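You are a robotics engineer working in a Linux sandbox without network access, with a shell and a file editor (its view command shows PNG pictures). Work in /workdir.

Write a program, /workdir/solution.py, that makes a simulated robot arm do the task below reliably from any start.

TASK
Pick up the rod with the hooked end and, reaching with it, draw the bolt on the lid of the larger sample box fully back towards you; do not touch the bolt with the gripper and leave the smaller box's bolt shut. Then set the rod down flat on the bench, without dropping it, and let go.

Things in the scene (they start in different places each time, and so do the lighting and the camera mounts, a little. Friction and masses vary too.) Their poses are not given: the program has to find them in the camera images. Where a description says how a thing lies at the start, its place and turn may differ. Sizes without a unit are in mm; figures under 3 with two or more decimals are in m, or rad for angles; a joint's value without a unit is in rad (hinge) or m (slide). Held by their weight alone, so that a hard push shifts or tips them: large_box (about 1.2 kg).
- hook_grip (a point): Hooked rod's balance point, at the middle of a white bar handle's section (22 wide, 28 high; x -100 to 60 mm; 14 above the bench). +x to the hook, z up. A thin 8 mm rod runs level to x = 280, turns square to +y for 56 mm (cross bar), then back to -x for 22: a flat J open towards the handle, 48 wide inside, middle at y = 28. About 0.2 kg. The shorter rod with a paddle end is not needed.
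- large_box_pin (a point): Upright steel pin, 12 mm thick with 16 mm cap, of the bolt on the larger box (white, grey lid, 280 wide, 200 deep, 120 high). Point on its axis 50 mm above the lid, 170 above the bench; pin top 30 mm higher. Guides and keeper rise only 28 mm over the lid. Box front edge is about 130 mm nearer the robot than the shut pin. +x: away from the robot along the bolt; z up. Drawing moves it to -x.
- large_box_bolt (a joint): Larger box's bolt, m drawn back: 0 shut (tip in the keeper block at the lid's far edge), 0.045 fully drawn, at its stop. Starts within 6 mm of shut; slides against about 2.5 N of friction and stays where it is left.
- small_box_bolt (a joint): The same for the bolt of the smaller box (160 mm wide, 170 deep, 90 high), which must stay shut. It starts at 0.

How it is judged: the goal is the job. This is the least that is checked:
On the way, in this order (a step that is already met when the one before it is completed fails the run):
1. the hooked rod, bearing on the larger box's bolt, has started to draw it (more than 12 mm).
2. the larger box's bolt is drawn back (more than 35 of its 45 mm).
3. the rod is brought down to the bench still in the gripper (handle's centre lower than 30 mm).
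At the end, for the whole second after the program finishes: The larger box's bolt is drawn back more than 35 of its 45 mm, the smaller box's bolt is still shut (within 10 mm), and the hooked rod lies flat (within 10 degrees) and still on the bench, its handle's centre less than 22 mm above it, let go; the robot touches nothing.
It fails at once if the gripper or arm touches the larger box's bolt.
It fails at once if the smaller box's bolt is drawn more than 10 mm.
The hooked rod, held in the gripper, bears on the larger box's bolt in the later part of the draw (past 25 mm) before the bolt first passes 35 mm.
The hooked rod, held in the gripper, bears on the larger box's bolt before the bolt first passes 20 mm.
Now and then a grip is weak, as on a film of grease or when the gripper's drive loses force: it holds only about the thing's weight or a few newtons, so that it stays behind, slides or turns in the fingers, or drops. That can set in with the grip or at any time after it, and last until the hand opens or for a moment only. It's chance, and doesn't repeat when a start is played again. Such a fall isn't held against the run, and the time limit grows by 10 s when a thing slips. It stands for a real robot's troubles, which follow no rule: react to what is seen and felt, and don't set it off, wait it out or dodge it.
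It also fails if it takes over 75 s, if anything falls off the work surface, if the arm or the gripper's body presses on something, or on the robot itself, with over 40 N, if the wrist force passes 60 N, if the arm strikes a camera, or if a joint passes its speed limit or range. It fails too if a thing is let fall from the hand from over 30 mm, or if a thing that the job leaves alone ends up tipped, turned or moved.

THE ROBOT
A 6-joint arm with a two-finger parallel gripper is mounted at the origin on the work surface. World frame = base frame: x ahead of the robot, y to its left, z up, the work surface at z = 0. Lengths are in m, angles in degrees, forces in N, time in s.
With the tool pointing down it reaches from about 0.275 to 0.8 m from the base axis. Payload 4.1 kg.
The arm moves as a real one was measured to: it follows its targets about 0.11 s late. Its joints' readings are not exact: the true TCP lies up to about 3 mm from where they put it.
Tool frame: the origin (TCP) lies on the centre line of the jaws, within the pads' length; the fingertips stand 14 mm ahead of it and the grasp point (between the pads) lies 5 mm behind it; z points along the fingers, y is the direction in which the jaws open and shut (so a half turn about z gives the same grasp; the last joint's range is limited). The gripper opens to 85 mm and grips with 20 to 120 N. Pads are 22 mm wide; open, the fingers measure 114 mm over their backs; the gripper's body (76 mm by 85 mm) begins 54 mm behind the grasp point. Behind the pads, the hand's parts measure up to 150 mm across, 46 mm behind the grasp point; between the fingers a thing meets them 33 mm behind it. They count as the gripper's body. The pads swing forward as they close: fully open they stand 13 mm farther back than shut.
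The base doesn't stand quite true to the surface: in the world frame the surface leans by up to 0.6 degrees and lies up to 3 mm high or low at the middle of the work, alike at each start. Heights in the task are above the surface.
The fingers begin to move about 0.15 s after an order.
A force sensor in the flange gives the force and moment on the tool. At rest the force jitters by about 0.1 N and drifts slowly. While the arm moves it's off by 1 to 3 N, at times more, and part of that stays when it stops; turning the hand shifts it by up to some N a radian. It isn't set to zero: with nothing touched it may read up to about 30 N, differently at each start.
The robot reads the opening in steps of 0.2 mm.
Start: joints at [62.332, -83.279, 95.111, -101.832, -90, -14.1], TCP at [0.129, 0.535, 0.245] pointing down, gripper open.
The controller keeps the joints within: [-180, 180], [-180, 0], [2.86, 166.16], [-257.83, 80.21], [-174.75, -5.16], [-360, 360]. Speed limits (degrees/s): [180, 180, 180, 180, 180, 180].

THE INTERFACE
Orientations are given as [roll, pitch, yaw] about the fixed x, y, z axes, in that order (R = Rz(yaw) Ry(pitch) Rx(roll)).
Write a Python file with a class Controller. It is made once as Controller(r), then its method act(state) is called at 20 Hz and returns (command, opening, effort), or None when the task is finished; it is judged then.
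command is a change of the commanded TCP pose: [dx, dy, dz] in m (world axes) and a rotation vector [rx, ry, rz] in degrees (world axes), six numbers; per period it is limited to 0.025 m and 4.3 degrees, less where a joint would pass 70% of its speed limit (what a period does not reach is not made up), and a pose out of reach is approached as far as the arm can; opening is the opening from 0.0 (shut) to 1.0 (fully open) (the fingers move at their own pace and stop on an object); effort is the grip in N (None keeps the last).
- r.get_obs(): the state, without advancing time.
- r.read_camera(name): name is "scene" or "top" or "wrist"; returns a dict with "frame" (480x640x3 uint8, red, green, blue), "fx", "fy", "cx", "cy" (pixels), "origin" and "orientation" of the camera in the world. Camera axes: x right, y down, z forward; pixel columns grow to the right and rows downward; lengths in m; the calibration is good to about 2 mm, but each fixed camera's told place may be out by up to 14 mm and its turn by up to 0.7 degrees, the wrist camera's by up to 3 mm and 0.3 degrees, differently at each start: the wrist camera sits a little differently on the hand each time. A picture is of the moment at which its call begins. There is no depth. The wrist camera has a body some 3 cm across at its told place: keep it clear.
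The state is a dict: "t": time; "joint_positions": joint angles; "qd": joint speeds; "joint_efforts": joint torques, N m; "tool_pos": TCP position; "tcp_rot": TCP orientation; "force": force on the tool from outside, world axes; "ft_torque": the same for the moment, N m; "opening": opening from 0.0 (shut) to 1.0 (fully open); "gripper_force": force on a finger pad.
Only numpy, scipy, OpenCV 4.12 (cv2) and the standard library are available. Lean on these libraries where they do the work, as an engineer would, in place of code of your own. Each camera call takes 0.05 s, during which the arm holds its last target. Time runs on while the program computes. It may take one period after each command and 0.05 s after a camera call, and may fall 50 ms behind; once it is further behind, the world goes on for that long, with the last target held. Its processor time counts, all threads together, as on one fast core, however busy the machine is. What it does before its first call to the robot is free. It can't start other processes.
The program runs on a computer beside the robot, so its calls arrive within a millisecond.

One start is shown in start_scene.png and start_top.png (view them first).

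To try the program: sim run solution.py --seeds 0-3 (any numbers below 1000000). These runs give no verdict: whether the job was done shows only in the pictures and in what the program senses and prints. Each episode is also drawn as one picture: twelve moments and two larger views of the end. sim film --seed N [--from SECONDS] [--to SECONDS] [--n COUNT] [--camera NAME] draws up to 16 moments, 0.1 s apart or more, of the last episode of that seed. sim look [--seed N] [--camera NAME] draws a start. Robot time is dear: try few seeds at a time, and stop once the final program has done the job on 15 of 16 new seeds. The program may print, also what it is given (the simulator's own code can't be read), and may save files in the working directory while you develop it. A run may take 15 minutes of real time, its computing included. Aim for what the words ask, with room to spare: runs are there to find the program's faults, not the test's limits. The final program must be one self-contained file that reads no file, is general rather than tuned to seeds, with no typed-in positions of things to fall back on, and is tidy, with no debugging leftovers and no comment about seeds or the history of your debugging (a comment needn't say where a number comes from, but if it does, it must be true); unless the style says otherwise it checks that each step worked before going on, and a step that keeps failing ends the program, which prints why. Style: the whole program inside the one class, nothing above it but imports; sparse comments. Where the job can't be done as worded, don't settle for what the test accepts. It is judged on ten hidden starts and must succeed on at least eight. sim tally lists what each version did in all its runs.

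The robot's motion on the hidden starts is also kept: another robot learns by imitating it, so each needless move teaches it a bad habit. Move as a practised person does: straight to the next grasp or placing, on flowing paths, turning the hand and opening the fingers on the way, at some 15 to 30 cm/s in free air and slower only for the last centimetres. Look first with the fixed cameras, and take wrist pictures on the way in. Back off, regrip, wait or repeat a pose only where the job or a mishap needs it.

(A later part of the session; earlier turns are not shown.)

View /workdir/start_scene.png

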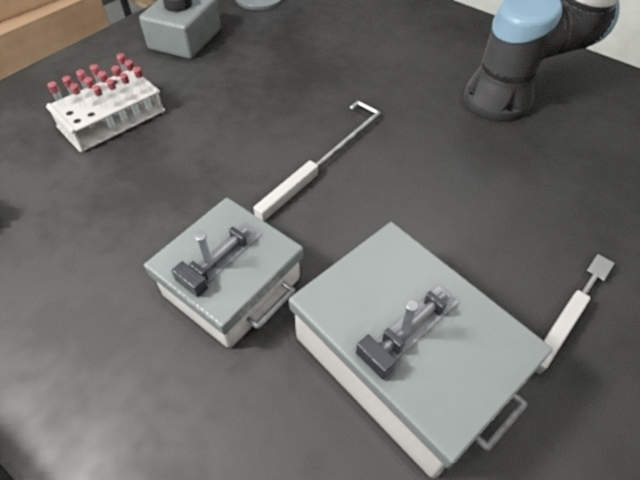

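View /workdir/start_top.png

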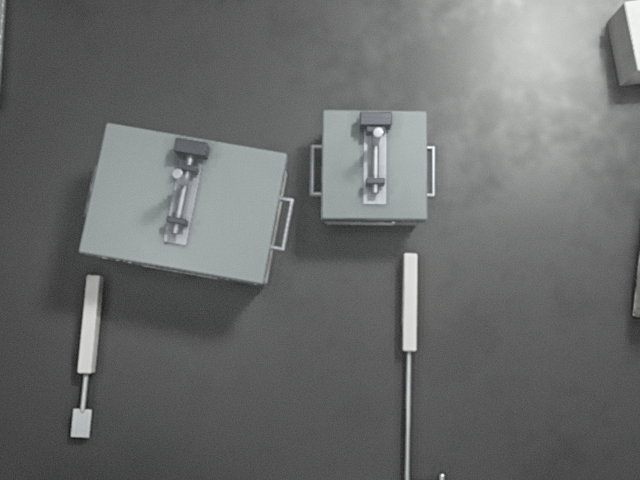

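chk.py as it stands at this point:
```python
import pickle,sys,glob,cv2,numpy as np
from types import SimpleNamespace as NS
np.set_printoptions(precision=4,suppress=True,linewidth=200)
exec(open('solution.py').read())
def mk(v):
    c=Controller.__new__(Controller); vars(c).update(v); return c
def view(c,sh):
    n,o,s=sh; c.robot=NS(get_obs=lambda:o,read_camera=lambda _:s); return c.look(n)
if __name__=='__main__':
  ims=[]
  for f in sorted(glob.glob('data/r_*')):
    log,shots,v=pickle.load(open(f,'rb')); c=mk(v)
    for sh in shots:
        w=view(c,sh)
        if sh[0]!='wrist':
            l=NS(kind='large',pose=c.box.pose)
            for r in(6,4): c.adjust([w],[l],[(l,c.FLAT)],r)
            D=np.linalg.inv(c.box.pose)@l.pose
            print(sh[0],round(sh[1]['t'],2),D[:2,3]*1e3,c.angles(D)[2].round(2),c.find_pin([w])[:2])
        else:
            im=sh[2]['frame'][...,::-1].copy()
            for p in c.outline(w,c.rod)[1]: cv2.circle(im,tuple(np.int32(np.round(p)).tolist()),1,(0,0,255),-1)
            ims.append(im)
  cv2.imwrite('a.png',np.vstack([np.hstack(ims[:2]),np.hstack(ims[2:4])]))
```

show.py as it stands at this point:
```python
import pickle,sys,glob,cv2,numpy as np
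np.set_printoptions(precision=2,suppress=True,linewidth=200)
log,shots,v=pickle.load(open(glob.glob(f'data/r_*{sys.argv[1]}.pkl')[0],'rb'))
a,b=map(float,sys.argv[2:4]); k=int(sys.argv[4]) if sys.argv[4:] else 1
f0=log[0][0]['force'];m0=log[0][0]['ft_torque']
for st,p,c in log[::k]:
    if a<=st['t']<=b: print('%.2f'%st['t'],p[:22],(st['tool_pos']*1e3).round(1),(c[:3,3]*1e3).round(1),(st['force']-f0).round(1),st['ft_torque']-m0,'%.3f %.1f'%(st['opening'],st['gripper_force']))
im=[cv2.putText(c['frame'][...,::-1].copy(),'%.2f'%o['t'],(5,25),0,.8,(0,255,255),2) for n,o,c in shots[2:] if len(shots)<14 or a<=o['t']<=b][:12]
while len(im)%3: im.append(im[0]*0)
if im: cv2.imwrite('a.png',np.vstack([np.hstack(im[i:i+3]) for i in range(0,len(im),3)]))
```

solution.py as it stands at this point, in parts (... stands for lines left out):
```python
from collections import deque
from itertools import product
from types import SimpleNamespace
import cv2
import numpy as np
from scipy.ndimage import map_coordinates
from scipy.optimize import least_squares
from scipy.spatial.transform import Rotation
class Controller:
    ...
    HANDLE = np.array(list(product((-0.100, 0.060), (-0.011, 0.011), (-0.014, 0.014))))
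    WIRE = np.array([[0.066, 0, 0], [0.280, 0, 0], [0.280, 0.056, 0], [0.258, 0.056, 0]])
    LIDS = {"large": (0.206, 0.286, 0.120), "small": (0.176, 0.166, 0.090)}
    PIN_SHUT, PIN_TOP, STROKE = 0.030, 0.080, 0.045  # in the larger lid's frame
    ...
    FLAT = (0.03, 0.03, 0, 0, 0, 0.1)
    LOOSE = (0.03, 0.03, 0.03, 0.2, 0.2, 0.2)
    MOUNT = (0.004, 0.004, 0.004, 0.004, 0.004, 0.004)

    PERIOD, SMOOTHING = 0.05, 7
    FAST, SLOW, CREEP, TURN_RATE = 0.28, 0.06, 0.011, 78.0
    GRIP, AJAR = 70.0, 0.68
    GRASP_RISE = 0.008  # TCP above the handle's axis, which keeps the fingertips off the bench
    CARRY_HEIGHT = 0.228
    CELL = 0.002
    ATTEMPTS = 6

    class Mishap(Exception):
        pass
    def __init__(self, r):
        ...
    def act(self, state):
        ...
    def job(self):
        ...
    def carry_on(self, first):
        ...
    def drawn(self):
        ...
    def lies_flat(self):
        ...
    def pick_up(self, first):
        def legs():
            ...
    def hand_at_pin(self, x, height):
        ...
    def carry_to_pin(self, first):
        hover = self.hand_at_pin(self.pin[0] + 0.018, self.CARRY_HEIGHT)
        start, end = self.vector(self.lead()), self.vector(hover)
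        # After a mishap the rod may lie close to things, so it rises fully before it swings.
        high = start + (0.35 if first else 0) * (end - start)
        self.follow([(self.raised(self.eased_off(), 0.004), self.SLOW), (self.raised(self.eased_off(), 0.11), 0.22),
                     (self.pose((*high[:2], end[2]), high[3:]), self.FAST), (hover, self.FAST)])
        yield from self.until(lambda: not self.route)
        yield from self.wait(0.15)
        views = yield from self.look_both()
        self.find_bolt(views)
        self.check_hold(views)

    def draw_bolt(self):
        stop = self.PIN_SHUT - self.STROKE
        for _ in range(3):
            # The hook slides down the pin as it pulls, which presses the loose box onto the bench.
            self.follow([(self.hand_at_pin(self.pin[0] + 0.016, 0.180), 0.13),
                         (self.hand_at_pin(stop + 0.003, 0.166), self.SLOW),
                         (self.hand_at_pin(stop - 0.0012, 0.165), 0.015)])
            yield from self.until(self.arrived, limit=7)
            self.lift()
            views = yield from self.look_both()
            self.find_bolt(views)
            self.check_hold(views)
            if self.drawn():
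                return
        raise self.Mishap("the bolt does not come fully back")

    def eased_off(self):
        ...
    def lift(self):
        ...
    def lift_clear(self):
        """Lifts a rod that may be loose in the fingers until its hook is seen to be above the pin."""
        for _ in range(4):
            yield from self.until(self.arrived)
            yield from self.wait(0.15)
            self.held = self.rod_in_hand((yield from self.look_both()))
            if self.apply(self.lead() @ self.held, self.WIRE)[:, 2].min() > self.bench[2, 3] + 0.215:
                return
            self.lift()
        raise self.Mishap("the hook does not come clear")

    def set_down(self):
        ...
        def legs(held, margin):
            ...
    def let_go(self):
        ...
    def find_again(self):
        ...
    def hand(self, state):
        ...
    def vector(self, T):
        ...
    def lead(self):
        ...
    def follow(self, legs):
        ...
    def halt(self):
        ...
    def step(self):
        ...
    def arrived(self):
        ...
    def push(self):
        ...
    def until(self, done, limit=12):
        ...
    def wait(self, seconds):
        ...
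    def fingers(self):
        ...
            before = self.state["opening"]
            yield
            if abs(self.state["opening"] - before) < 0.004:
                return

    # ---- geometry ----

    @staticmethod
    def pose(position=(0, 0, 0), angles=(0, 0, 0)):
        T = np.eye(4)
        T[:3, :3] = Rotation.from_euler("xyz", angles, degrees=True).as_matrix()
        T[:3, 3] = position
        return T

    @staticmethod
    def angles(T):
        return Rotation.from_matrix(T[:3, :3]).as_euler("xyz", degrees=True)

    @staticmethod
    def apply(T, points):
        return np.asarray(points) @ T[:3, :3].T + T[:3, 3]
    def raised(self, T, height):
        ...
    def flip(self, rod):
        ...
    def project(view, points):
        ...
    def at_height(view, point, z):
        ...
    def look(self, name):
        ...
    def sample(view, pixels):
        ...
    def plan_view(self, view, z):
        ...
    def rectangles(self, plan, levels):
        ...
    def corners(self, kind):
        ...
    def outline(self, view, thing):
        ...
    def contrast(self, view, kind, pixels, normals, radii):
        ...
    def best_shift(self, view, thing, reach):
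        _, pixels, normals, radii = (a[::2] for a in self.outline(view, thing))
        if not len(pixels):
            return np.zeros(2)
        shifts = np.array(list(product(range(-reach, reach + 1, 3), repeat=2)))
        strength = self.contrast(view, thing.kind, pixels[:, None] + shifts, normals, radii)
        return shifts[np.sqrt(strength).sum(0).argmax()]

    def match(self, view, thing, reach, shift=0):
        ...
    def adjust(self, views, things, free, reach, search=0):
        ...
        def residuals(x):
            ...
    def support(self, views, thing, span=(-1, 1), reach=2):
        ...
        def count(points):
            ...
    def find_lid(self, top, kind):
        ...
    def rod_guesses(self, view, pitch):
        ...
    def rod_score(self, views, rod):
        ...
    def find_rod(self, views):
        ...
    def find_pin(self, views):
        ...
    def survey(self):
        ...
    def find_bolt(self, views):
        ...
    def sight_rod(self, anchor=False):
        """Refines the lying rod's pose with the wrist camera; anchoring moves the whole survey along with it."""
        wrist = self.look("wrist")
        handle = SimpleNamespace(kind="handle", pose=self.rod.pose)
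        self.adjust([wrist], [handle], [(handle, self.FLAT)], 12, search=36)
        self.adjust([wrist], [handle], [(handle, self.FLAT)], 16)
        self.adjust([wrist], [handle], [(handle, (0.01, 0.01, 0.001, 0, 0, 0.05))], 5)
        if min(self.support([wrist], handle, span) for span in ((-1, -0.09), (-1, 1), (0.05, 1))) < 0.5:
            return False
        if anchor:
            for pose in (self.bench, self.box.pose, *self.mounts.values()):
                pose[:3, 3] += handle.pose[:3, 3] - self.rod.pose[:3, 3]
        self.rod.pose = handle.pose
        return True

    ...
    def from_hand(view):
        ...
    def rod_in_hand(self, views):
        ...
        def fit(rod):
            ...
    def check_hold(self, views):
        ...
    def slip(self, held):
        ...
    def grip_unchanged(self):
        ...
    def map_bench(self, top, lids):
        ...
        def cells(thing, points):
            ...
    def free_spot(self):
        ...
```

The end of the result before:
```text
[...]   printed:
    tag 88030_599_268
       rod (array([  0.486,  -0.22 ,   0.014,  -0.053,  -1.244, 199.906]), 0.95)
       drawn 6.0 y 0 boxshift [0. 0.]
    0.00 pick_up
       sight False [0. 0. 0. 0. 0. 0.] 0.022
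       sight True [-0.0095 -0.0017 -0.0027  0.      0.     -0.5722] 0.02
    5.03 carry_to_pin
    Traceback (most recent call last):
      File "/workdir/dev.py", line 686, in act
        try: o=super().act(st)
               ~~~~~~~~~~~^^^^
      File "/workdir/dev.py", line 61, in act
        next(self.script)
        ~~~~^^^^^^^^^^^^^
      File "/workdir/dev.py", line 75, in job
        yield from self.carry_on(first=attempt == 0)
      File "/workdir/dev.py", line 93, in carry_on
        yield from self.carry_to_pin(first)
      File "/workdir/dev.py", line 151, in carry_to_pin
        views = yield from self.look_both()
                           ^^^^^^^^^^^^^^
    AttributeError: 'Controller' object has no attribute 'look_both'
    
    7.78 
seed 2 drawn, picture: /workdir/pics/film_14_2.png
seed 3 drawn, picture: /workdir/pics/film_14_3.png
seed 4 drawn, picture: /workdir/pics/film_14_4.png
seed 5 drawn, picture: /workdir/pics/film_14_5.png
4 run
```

```bash
cd /workdir; cat > ed.py <<'E'
def edit(f,*pairs):
    s=open(f).read()
    for a,b in zip(pairs[::2],pairs[1::2]):
        assert s.count(a)==1,a
        s=s.replace(a,b)
    open(f,'w').write(s)
E
python3 - <<'E'
from ed import edit
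edit('solution.py','''    @staticmethod
    def sample''','''    def look_both(self):
        top = self.look("top")
        yield
        return top, self.look("scene")

    @staticmethod
    def sample''')
import re
s=open('solution.py').read()
print(set(re.findall(r'self\.(\w+)\(',s))-set(re.findall(r'def (\w+)',s)))
from chk import *
ims=[]
for f in sorted(glob.glob('data/r_88030*')):
    log,shots,v=pickle.load(open(f,'rb')); c=mk(v)
    for sh in shots[2:4]:
        w=view(c,sh); im=sh[2]['frame'][...,::-1].copy(); h=NS(kind='handle',pose=c.rod.pose)
        for p in c.outline(w,h)[1]: cv2.circle(im,tuple(np.int32(np.round(p)).tolist()),1,(0,0,255),-1)
        for r in(16,5): c.adjust([w],[h],[(h,(0.01, 0.01, 0.001, 0, 0, 0.05))],r)
        print(h.pose[:3,3],[c.support([w],h,s) for s in ((-1, -0.09), (-1, 1), (0.05, 1))])
        ims.append(im)
cv2.imwrite('a.png',np.vstack([np.hstack(ims[2::2]),np.hstack(ims[3::2])]))
E
```

View /workdir/a.png

```text
{'Mishap'}
[ 0.5094 -0.2226  0.0081] [np.float64(1.0), np.float64(1.0), np.float64(1.0)]
[ 0.5108 -0.2186  0.0102] [np.float64(1.0), np.float64(1.0), np.float64(1.0)]
[ 0.4898 -0.22    0.0078] [np.float64(1.0), np.float64(1.0), np.float64(1.0)]
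[ 0.4919 -0.2169  0.0123] [np.float64(1.0), np.float64(1.0), np.float64(1.0)]
[ 0.4915 -0.1554  0.0049] [np.float64(1.0), np.float64(0.9868421052631579), np.float64(0.9285714285714286)]
[ 0.493  -0.1522  0.0082] [np.float64(1.0), np.float64(1.0), np.float64(1.0)]
[ 0.4791 -0.2235  0.0066] [np.float64(1.0), np.float64(1.0), np.float64(1.0)]
[ 0.4809 -0.2209  0.01  ] [np.float64(1.0), np.float64(1.0), np.float64(1.0)]
```

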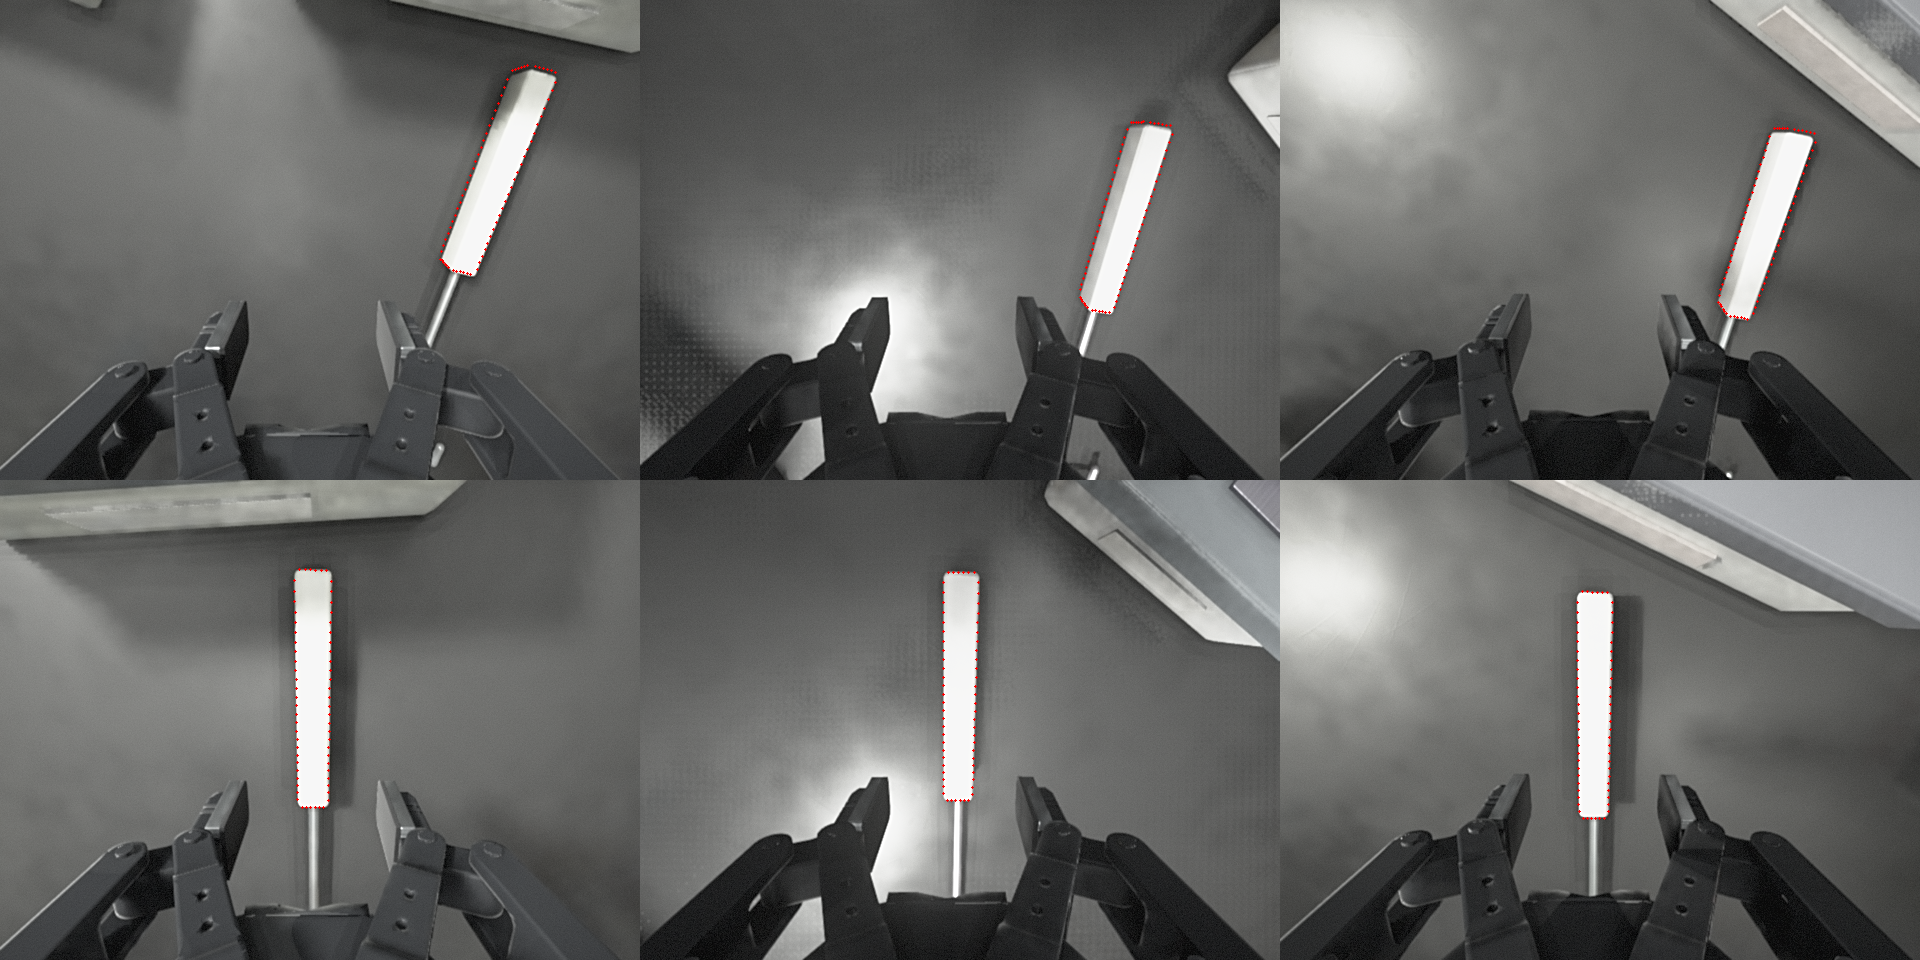

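```bash
cd /workdir; python3 - <<'E'
from ed import edit
edit('solution.py','''        self.adjust([wrist], [handle], [(handle, self.FLAT)], 16)
        self.adjust([wrist], [handle], [(handle, (0.01, 0.01, 0.001, 0, 0, 0.05))], 5)
''','''        for reach in (20, 10, 5):
            self.adjust([wrist], [handle], [(handle, (0.02, 0.02, 0.001, 0, 0, 0.05))], reach)
''','GRASP_RISE = 0.008','GRASP_RISE = 0.009')
E
grep -c look_both solution.py; python3 mkdev.py; sim run dev.py --seeds 3-5
```

```text
6
seed 3: ran (15.53 s, 0.23 s of it while the program computed)
  peaks (forces smoothed over 0.04 s; joint_speed as a share of its limit): {'wrist_N': 17.74, 'joint_speed': 0.42}
  printed:
    tag 88225_645_549
       rod (array([  0.501,  -0.217,   0.015,   1.967,  -0.44 , 179.178]), 0.92)
       drawn 1.0 y -1 boxshift [0. 0.]
    0.00 pick_up
       sight True [-0.012  -0.0075 -0.0063  0.      0.     -0.5686] 0.026
       sight True [ 0.0022  0.0032  0.0043  0.      0.     -0.3319] 0.024
    4.93 carry_to_pin
       drawn 1.0 y 0 boxshift [-0.1 -0. ]
       held (array([-0.0025, -0.0004, -0.0103]), array([-0. , -1. ,  0.9])) 0.024
    8.13 draw_bolt
       drawn 45.5 y -2 boxshift [-0.1  0. ]
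       held (array([-0.0029, -0.0008, -0.0116]), array([-0. , -1.3,  1.1])) 0.024
    10.23 set_down
       firm True [-0.6  0.8 -1.2] [ 0.  -0.2 -0.1]
       firm True [-0.6  1.1 -0.8] [-0.   0.   0.1]
       touch at 0.0 mm
    13.03 let_go
       drawn 45.5 y -2 boxshift [-3.5 -0.2]
       sight True [ 0.0004  0.0011 -0.0003  0.      0.      0.1389] 0.021
    Done: the bolt is drawn and the rod lies on the bench.
    14.13 
seed 4: ran (14.8 s, 0.25 s of it while the program computed)
  peaks (forces smoothed over 0.04 s; joint_speed as a share of its limit): {'wrist_N': 15.06, 'joint_speed': 0.36}
  printed:
    tag 88225_648_1365
       rod (array([  0.483,  -0.145,   0.021,   3.22 ,   0.019, 206.806]), 1.0)
       drawn 3.0 y -2 boxshift [0. 0.]
    0.00 pick_up
       sight True [ 0.0059 -0.0068 -0.0089  0.      0.     -0.023 ] 0.024
       sight True [ 0.0015  0.003   0.0034  0.      0.     -0.2968] 0.023
    4.75 carry_to_pin
       drawn 1.5 y -1 boxshift [-0.  -0.1]
       held (array([ 0.001 ,  0.0011, -0.0023]), array([-0. , -0.3,  0.4])) 0.024
    7.50 draw_bolt
       drawn 45.0 y -2 boxshift [-0.9 -0. ]
       held (array([ 0.001 ,  0.0003, -0.0003]), array([-0. ,  0.2,  0.4])) 0.024
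    9.65 set_down
       firm True [-0.6  0.8 -1.6] [-0.  -0.2  0.1]
       firm True [-0.8  0.9 -0.5] [-0.  -0.   0.1]
       touch at 0.9 mm
    12.30 let_go
       drawn 44.5 y -2 boxshift [-4.4 -0.2]
       sight True [-0.0003  0.0012  0.0004  0.      0.      0.0884] 0.024
    Done: the bolt is drawn and the rod lies on the bench.
    13.40 
seed 5: ran (15.12 s, 0.27 s of it while the program computed)
  peaks (forces smoothed over 0.04 s; joint_speed as a share of its limit): {'wrist_N': 11.64, 'joint_speed': 0.42}
  printed:
    tag 88225_649_268
       rod (array([  0.486,  -0.22 ,   0.014,  -0.053,  -1.244, 199.906]), 0.95)
       drawn 6.0 y 0 boxshift [0. 0.]
    0.00 pick_up
       sight False [0. 0. 0. 0. 0. 0.] 0.024
       sight True [-0.0097 -0.0016 -0.0042  0.      0.     -0.6062] 0.023
    5.02 carry_to_pin
       drawn 6.0 y -1 boxshift [-0.   0.1]
       held (array([ 0.0011, -0.0006, -0.0099]), array([-0. , -0.6,  0.5])) 0.02
    7.87 draw_bolt
       drawn 45.0 y 0 boxshift [-0.  0.]
       held (array([ 0.0009, -0.0006, -0.0108]), array([-0. , -1.2,  0.8])) 0.02
    9.87 set_down
       firm True [-0.2  1.6 -1.1] [ 0.  -0.1 -0.2]
       firm True [-0.2  1.6 -0.8] [-0.   0.1 -0.2]
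       touch at 0.4 mm
    12.62 let_go
       drawn 45.0 y 1 boxshift [-3.1  0.1]
       sight True [-0.0012  0.0012 -0.0006  0.      0.     -0.1777] 0.021
    Done: the bolt is drawn and the rod lies on the bench.
    13.72 
seed 3 drawn, picture: /workdir/pics/film_17_3.png
seed 4 drawn, picture: /workdir/pics/film_17_4.png
seed 5 drawn, picture: /workdir/pics/film_17_5.png
3 run
```

```bash
cd /workdir; python3 - <<'E'
from ed import edit
edit('solution.py','''            yield from self.until(self.arrived, limit=7)
''','''            yield from self.until(self.arrived, limit=7)
            self.pin[0] = stop
''','''            self.held = self.rod_in_hand((yield from self.look_both()))
''','''            views = yield from self.look_both()
            self.find_bolt(views)
            self.held = self.rod_in_hand(views)
''')
from chk import *
log,shots,v=pickle.load(open(glob.glob('data/r_*649_268.pkl')[0],'rb')); c=mk(v)
w=view(c,shots[2]); h=NS(kind='handle',pose=c.pose((.4908,-.2193,.014),(0,0,200.1)))
print(c.best_shift(w,h,36))
c.adjust([w],[h],[(h,c.FLAT)],12,search=36); print(c.vector(h.pose))
for r in(20,10,5): c.adjust([w],[h],[(h,(0.02, 0.02, 0.001, 0, 0, 0.05))],r); print(c.vector(h.pose),[c.support([w],h,s) for s in ((-1, -0.09), (-1, 1), (0.05, 1))])
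E
python3 show.py 648_1365 8.2 9.9
```

```text
[  6 -30]
[  0.5089  -0.2091   0.014    0.       0.     200.3096]
[  0.5058  -0.2092   0.015    0.       0.     199.232 ] [np.float64(0.14285714285714285), np.float64(0.5394736842105263), np.float64(0.2857142857142857)]
[  0.5043  -0.2105   0.0135   0.       0.     199.1054] [np.float64(0.14285714285714285), np.float64(0.4605263157894737), np.float64(0.35714285714285715)]
[  0.504   -0.2112   0.0124   0.       0.     199.033 ] [np.float64(0.14285714285714285), np.float64(0.5), np.float64(0.2857142857142857)]
Traceback (most recent call last):
  File "/workdir/show.py", line 7, in <module>
    if a<=st['t']<=b: print('%.2f'%st['t'],p[:22],(st['tool_pos']*1e3).round(1),(c[:3,3]*1e3).round(1),(st['force']-f0).round(1),st['ft_torque']-m0,'%.3f %.1f'%(st['opening'],st['gripper_force']))
                                                                                 ~^^^^^^
IndexError: too many indices for array: array is 1-dimensional, but 2 were indexed
```

```bash
cd /workdir; sed -i 's/c\[:3,3\]/c[:3]/' show.py; python3 - <<'E'
from ed import edit
edit('solution.py','''reach + 1, 3), repeat=2)))
''','''reach + 1, 2), repeat=2)))
''','''        return shifts[np.sqrt(strength).sum(0).argmax()]
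''','''        weights = 1 / (abs(normals @ normals.T) > 0.9).sum(1)  # short edges count as much as long ones
        return shifts[(weights @ np.sqrt(strength)).argmax()]
''')
from chk import *
import time
rng=np.random.default_rng(0)
for f in sorted(glob.glob('data/r_*'))[:6]:
    log,shots,v=pickle.load(open(f,'rb')); c=mk(v); P=c.rod.pose.copy()
    for sh in shots[2:4]:
        view(c,sh); e=[]; t=time.process_time()
        for k in range(20):
            c.rod.pose=P@c.pose((*rng.uniform(-.018,.018,2),rng.uniform(-.003,.006)),(0,0,rng.uniform(-1,1)))
            e.append(np.linalg.norm((c.rod.pose-P)[:3,3]) if c.sight_rod() else np.nan)
        print(np.isnan(e).sum(),np.nanmax(e).round(4),round((time.process_time()-t)/20,3),end=' | ')
    print()
E
python3 show.py 648_1365 8.2 9.9
```

```text
0 0.0061 0.026 | 0 0.0004 0.023 | 
0 0.0054 0.029 | 0 0.0005 0.023 | 
0 0.0048 0.023 | 0 0.0002 0.02 | 
0 0.0057 0.026 | 0 0.0007 0.025 | 
0 0.0058 0.025 | 0 0.0004 0.022 | 
0 0.0062 0.029 | 0 0.0014 0.023 | 
8.20 draw_bolt/until [475.6 220.9 184.3] [470.1 220.9 175.3] [ 6.  -0.9 -2.5] [-0.08 -0.16  0.19] 0.242 69.3
8.25 draw_bolt/until [474.1 220.8 180.6] [467.4 221.  174.2] [ 6.1 -0.1 -1.6] [-0.08 -0.15  0.18] 0.242 69.3
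8.30 draw_bolt/until [472.1 220.9 177.8] [464.4 221.2 173.5] [ 5.9  0.2 -1.8] [-0.08 -0.15  0.18] 0.242 69.3
8.35 draw_bolt/until [469.8 220.9 175.8] [461.5 221.3 172.8] [ 5.7  0.1 -2.2] [-0.09 -0.14  0.18] 0.242 69.3
8.40 draw_bolt/until [467.3 221.  174.4] [458.6 221.4 172.1] [ 5.2 -0.1 -2.3] [-0.08 -0.13  0.18] 0.242 69.3
8.45 draw_bolt/until [464.5 221.1 173.5] [455.7 221.5 171.3] [ 5.1 -0.2 -1.9] [-0.08 -0.12  0.18] 0.242 69.3
8.50 draw_bolt/until [461.7 221.2 172.7] [452.8 221.6 170.6] [ 4.8 -0.3 -2. ] [-0.08 -0.11  0.18] 0.242 69.3
8.55 draw_bolt/until [458.9 221.3 172. ] [449.9 221.7 169.9] [ 8.1 -0.2 -2.2] [-0.03 -0.9   0.17] 0.242 69.3
8.60 draw_bolt/until [456.2 221.5 171.4] [447.  221.8 169.2] [ 8.4 -0.6 -2. ] [-0.03 -1.01  0.18] 0.242 69.3
8.65 draw_bolt/until [453.3 221.6 170.7] [444.1 221.9 168.4] [ 8.9 -0.7 -1.4] [-0.08 -1.06  0.12] 0.242 69.3
8.70 draw_bolt/until [450.4 221.7 170. ] [441.2 222.1 167.7] [ 8.8 -0.4 -1.4] [-0.08 -1.06  0.1 ] 0.242 69.3
8.75 draw_bolt/until [447.5 221.8 169.3] [438.3 222.2 167. ] [ 8.6 -0.3 -1.8] [-0.11 -1.05  0.1 ] 0.242 69.3
8.80 draw_bolt/until [444.6 221.9 168.6] [435.3 222.3 166.3] [ 9.1 -0.3 -1.1] [-0.1  -1.05  0.1 ] 0.242 69.3
8.85 draw_bolt/until [441.7 222.  167.9] [432.4 222.4 165.6] [ 8.3 -0.2 -1.4] [-0.11 -1.05  0.09] 0.242 69.3
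8.90 draw_bolt/until [438.8 222.1 167.2] [429.6 222.5 164.9] [ 9.   0.1 -1.1] [-0.11 -1.05  0.11] 0.242 69.3
8.95 draw_bolt/until [435.9 222.2 166.4] [427.  222.6 164.2] [ 9.1 -0.1 -1.1] [-0.1  -1.05  0.09] 0.242 69.3
9.00 draw_bolt/until [433.  222.3 165.7] [424.8 222.7 163.7] [ 8.9 -0.5 -1.7] [-0.1  -1.03  0.1 ] 0.242 69.3
9.05 draw_bolt/until [430.2 222.4 165. ] [422.8 222.8 163.2] [ 7.8 -0.3 -0.9] [-0.1  -1.01  0.08] 0.242 69.3
9.10 draw_bolt/until [427.7 222.5 164.4] [421.2 222.8 162.8] [ 8.7 -0.6 -0.7] [-0.09 -1.    0.1 ] 0.242 69.3
9.15 draw_bolt/until [425.4 222.6 163.8] [419.9 222.9 162.5] [ 8.5 -0.3 -0.7] [-0.09 -0.98  0.1 ] 0.242 69.3
9.20 draw_bolt/until [423.5 222.7 163.4] [418.9 222.9 162.2] [ 7.9 -0.1 -0.8] [-0.09 -0.96  0.1 ] 0.242 69.3
9.25 draw_bolt/until [421.8 222.8 163. ] [418.4 222.9 162.1] [ 8.5 -0.7 -1.4] [-0.1  -0.94  0.1 ] 0.242 69.3
9.30 draw_bolt/until [420.5 222.8 162.6] [417.9 223.  162. ] [ 8.2 -0.5 -1.4] [-0.11 -0.92  0.11] 0.242 69.3
9.35 draw_bolt/until [419.5 222.9 162.4] [417.5 223.  161.9] [ 7.8 -0.5 -1. ] [-0.09 -0.92  0.11] 0.242 69.3
9.40 draw_bolt/until [418.8 222.9 162.2] [417.2 223.  161.8] [ 8.  -0.4 -1.4] [-0.09 -0.91  0.11] 0.242 69.3
9.45 draw_bolt/until [418.3 222.9 162.1] [417.1 223.  161.8] [ 8.9 -0.5 -1.2] [-0.09 -1.08  0.11] 0.242 69.3
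9.50 draw_bolt/until [417.9 222.9 162. ] [417.  223.  161.8] [ 8.7 -0.6 -1.2] [-0.08 -1.06  0.1 ] 0.242 69.3
9.55 draw_bolt/look_both [417.6 222.9 161.9] [417.  223.  162.2] [ 8.9 -0.5 -1. ] [-0.08 -1.07  0.1 ] 0.242 69.3
9.65 set_down/until [417.3 222.9 161.9] [417.  223.  163.6] [ 8.8 -0.6 -1.1] [-0.09 -1.11  0.11] 0.242 69.3
9.75 set_down/until [417.2 222.9 162.2] [417.  223.  166.3] [ 8.9 -0.5 -1.5] [-0.09 -1.05  0.11] 0.242 69.3
9.80 set_down/until [417.2 222.9 162.8] [417.  223.  170.3] [ 8.9 -0.9 -2.1] [-0.09 -0.94  0.12] 0.242 69.3
9.85 set_down/until [417.  222.9 164.2] [417.  223.  175.6] [ 8.2 -1.  -3.2] [-0.11 -0.65  0.12] 0.242 69.2
9.90 set_down/until [417.  222.9 166.8] [417.  223.  182.2] [ 7.2 -0.8 -3.3] [-0.12 -0.68  0.1 ] 0.242 69.2
```

```bash
cd /workdir; cat > inj.sh <<'E'
# seed phase delay duration opening
cat > f.txt <<F
    def fault(s,st,o):
        if s.ph=='$2' and 'f' not in s.mem: s.mem['f']=st['t']+$3
        if 0<=st['t']-s.mem.get('f',1e9)<$4: return o[0],$5,20
        return o
F
python3 mkdev.py f.txt; mv dev.py inject.py; sim run inject.py --seeds $1
E
bash inj.sh 6 draw_bolt 0.95 0.4 0.33; bash inj.sh 7 carry_to_pin 1.5 0.4 0.33;  bash inj.sh 8 carry_to_pin 0 0.5 0.33
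```

```text
seed 6: ran (23.68 s, 2.13 s of it while the program computed)
  peaks (forces smoothed over 0.04 s; joint_speed as a share of its limit): {'wrist_N': 8.14, 'joint_speed': 0.39}
  printed:
    tag 88454_30_609
       rod (array([  0.426,  -0.116,   0.021,  -0.653,   0.421, 211.91 ]), 1.0)
       drawn -0.5 y -2 boxshift [0. 0.]
    0.00 pick_up
       sight True [-0.0018 -0.0026 -0.0028  0.      0.     -0.6228] 0.029
       sight True [ 0.0013  0.0021  0.002   0.      0.     -0.2342] 0.023
    4.61 carry_to_pin
       drawn -0.0 y 0 boxshift [-0.  0.]
       held (array([-0.0035, -0.0036,  0.0083]), array([0.1, 5.6, 1.9])) 0.024
    At 7.4 s: the rod has shifted in the fingers.
    7.36 lift_clear
       drawn -0.0 y -1 boxshift [-0.  -0.1]
       held (array([-0.0044, -0.0036,  0.0098]), array([0.1, 5.7, 1.6])) 0.02
       firm True [-1.1  1.7 -0.7] [0.  0.3 0.2]
    7.76 set_down
       firm True [-1.2  1.6 -1.5] [0.  0.  0.2]
       touch at 4.5 mm
    9.86 let_go
       drawn -0.0 y -2 boxshift [ 0.  -0.1]
       sight True [-0.0004  0.0023  0.      0.      0.      0.0596] 0.022
    At 11.0 s: the bolt is still to be drawn.
    10.96 find_again
       sight True [ 0.0002 -0.0001 -0.0001  0.      0.     -0.0231] 0.023
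    11.36 pick_up
       sight True [-0.0003  0.0001 -0.0002  0.      0.      0.0412] 0.024
    13.11 carry_to_pin
       drawn -0.5 y -3 boxshift [-0.2  0. ]
       held (array([-0.0026, -0.0009, -0.0016]), array([0. , 0.3, 1. ])) 0.024
    14.81 draw_bolt
    At 16.5 s: the rod slipped out of the fingers.
    16.46 find_again
       drawn 8.0 y -1 boxshift [0.1 0. ]
       rod (array([  0.476,   0.219,   0.057,  83.444, -27.682, 354.215]), 0.8)
    At 19.2 s: the rod lies on its side.
       drawn 8.0 y -1 boxshift [ 0.1 -0. ]
       rod (array([  0.476,   0.219,   0.057,  84.511, -27.35 , 354.312]), 0.84)
    At 20.7 s: the rod lies on its side.
       drawn 8.0 y -1 boxshift [0.1 0. ]
       rod (array([  0.476,   0.219,   0.058,  84.628, -27.219, 354.315]), 0.83)
    At 21.7 s: the rod lies on its side.
    Giving up: the rod lies on its side.
    21.66 
seed 6 drawn, picture: /workdir/pics/film_18_6.png
1 run
seed 7: ran (15.16 s, 0.66 s of it while the program computed)
  peaks (forces smoothed over 0.04 s; joint_speed as a share of its limit): {'wrist_N': 6.45, 'joint_speed': 0.42}
  printed:
    tag 88488_650_325
       rod (array([  0.491,  -0.193,   0.011,   3.052,  -1.122, 191.097]), 0.94)
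       drawn 3.0 y 0 boxshift [0. 0.]
    0.00 pick_up
       sight True [-0.0054 -0.0006 -0.006   0.      0.     -0.2867] 0.031
       sight True [ 0.0014  0.0031  0.0037  0.      0.     -0.3344] 0.025
    4.79 carry_to_pin
    At 7.0 s: the rod slipped out of the fingers.
    6.99 find_again
       sight False [0. 0. 0. 0. 0. 0.] 0.024
       drawn 3.5 y 0 boxshift [ 0.1 -0. ]
       rod (array([  0.361,  -0.224,   0.009,  89.904,  -0.495, 318.203]), 0.93)
    At 9.6 s: the rod lies on its side.
       drawn 3.0 y 0 boxshift [ 0. -0.]
       rod (array([  0.361,  -0.224,   0.009,  89.923,  -0.491, 318.211]), 0.94)
    At 11.7 s: the rod lies on its side.
       drawn 3.0 y 0 boxshift [0. 0.]
       rod (array([  0.361,  -0.224,   0.009,  89.826,  -0.5  , 318.209]), 0.93)
    At 12.6 s: the rod lies on its side.
       drawn 3.0 y 0 boxshift [ 0.1 -0. ]
       rod (array([  0.361,  -0.224,   0.009,  89.876,  -0.511, 318.223]), 0.93)
    At 13.2 s: the rod lies on its side.
       drawn 3.0 y 0 boxshift [0.1 0. ]
       rod (array([  0.361,  -0.224,   0.009,  89.839,  -0.495, 318.218]), 0.93)
    At 13.7 s: the rod lies on its side.
    Giving up: the rod lies on its side.
    13.70 
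seed 7 drawn, picture: /workdir/pics/film_19_7.png
1 run
seed 8: ran (22.52 s, 0.42 s of it while the program computed)
  peaks (forces smoothed over 0.04 s; joint_speed as a share of its limit): {'wrist_N': 14.44, 'joint_speed': 0.36}
  printed:
    tag 88508_886_23
       rod (array([  0.501,  -0.174,   0.016,   4.175,  -1.344, 193.627]), 0.93)
       drawn 1.5 y 1 boxshift [0. 0.]
    0.00 pick_up
       sight True [-0.0023  0.0031 -0.0048  0.      0.     -0.8319] 0.03
       sight True [0.0018 0.0038 0.002  0.     0.     0.0203] 0.029
    4.88 carry_to_pin
    At 5.7 s: the rod slipped out of the fingers.
    5.67 find_again
       drawn 1.0 y 0 boxshift [-0.7 -0. ]
       rod (array([  0.5  ,  -0.169,   0.009,   4.158,  -0.429, 193.926]), 0.94)
    8.47 pick_up
       sight True [-0.0003 -0.0006  0.0021  0.0051  0.053  -0.7286] 0.023
    11.68 carry_to_pin
       drawn 1.0 y 1 boxshift [-0.   0.1]
       held (array([ 0.0002,  0.0012, -0.0052]), array([ 0. , -1.2,  0.2])) 0.032
    15.07 draw_bolt
       drawn 44.0 y 0 boxshift [-2.3 -0.2]
       held (array([ 0.0002,  0.001 , -0.0049]), array([ 0. , -1.3,  0.2])) 0.024
    17.23 set_down
       firm True [-0.8 -0.3 -0. ] [-0.   0.  -0.1]
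       firm True [-0.7 -0.3 -0.2] [ 0.   0.  -0.1]
       touch at 0.5 mm
    20.02 let_go
       drawn 43.5 y 0 boxshift [-2.4 -0. ]
       sight True [-0.0012 -0.0002  0.001   0.      0.     -0.0639] 0.024
    Done: the bolt is drawn and the rod lies on the bench.
    21.12 
seed 8 drawn, picture: /workdir/pics/film_20_8.png
1 run
```

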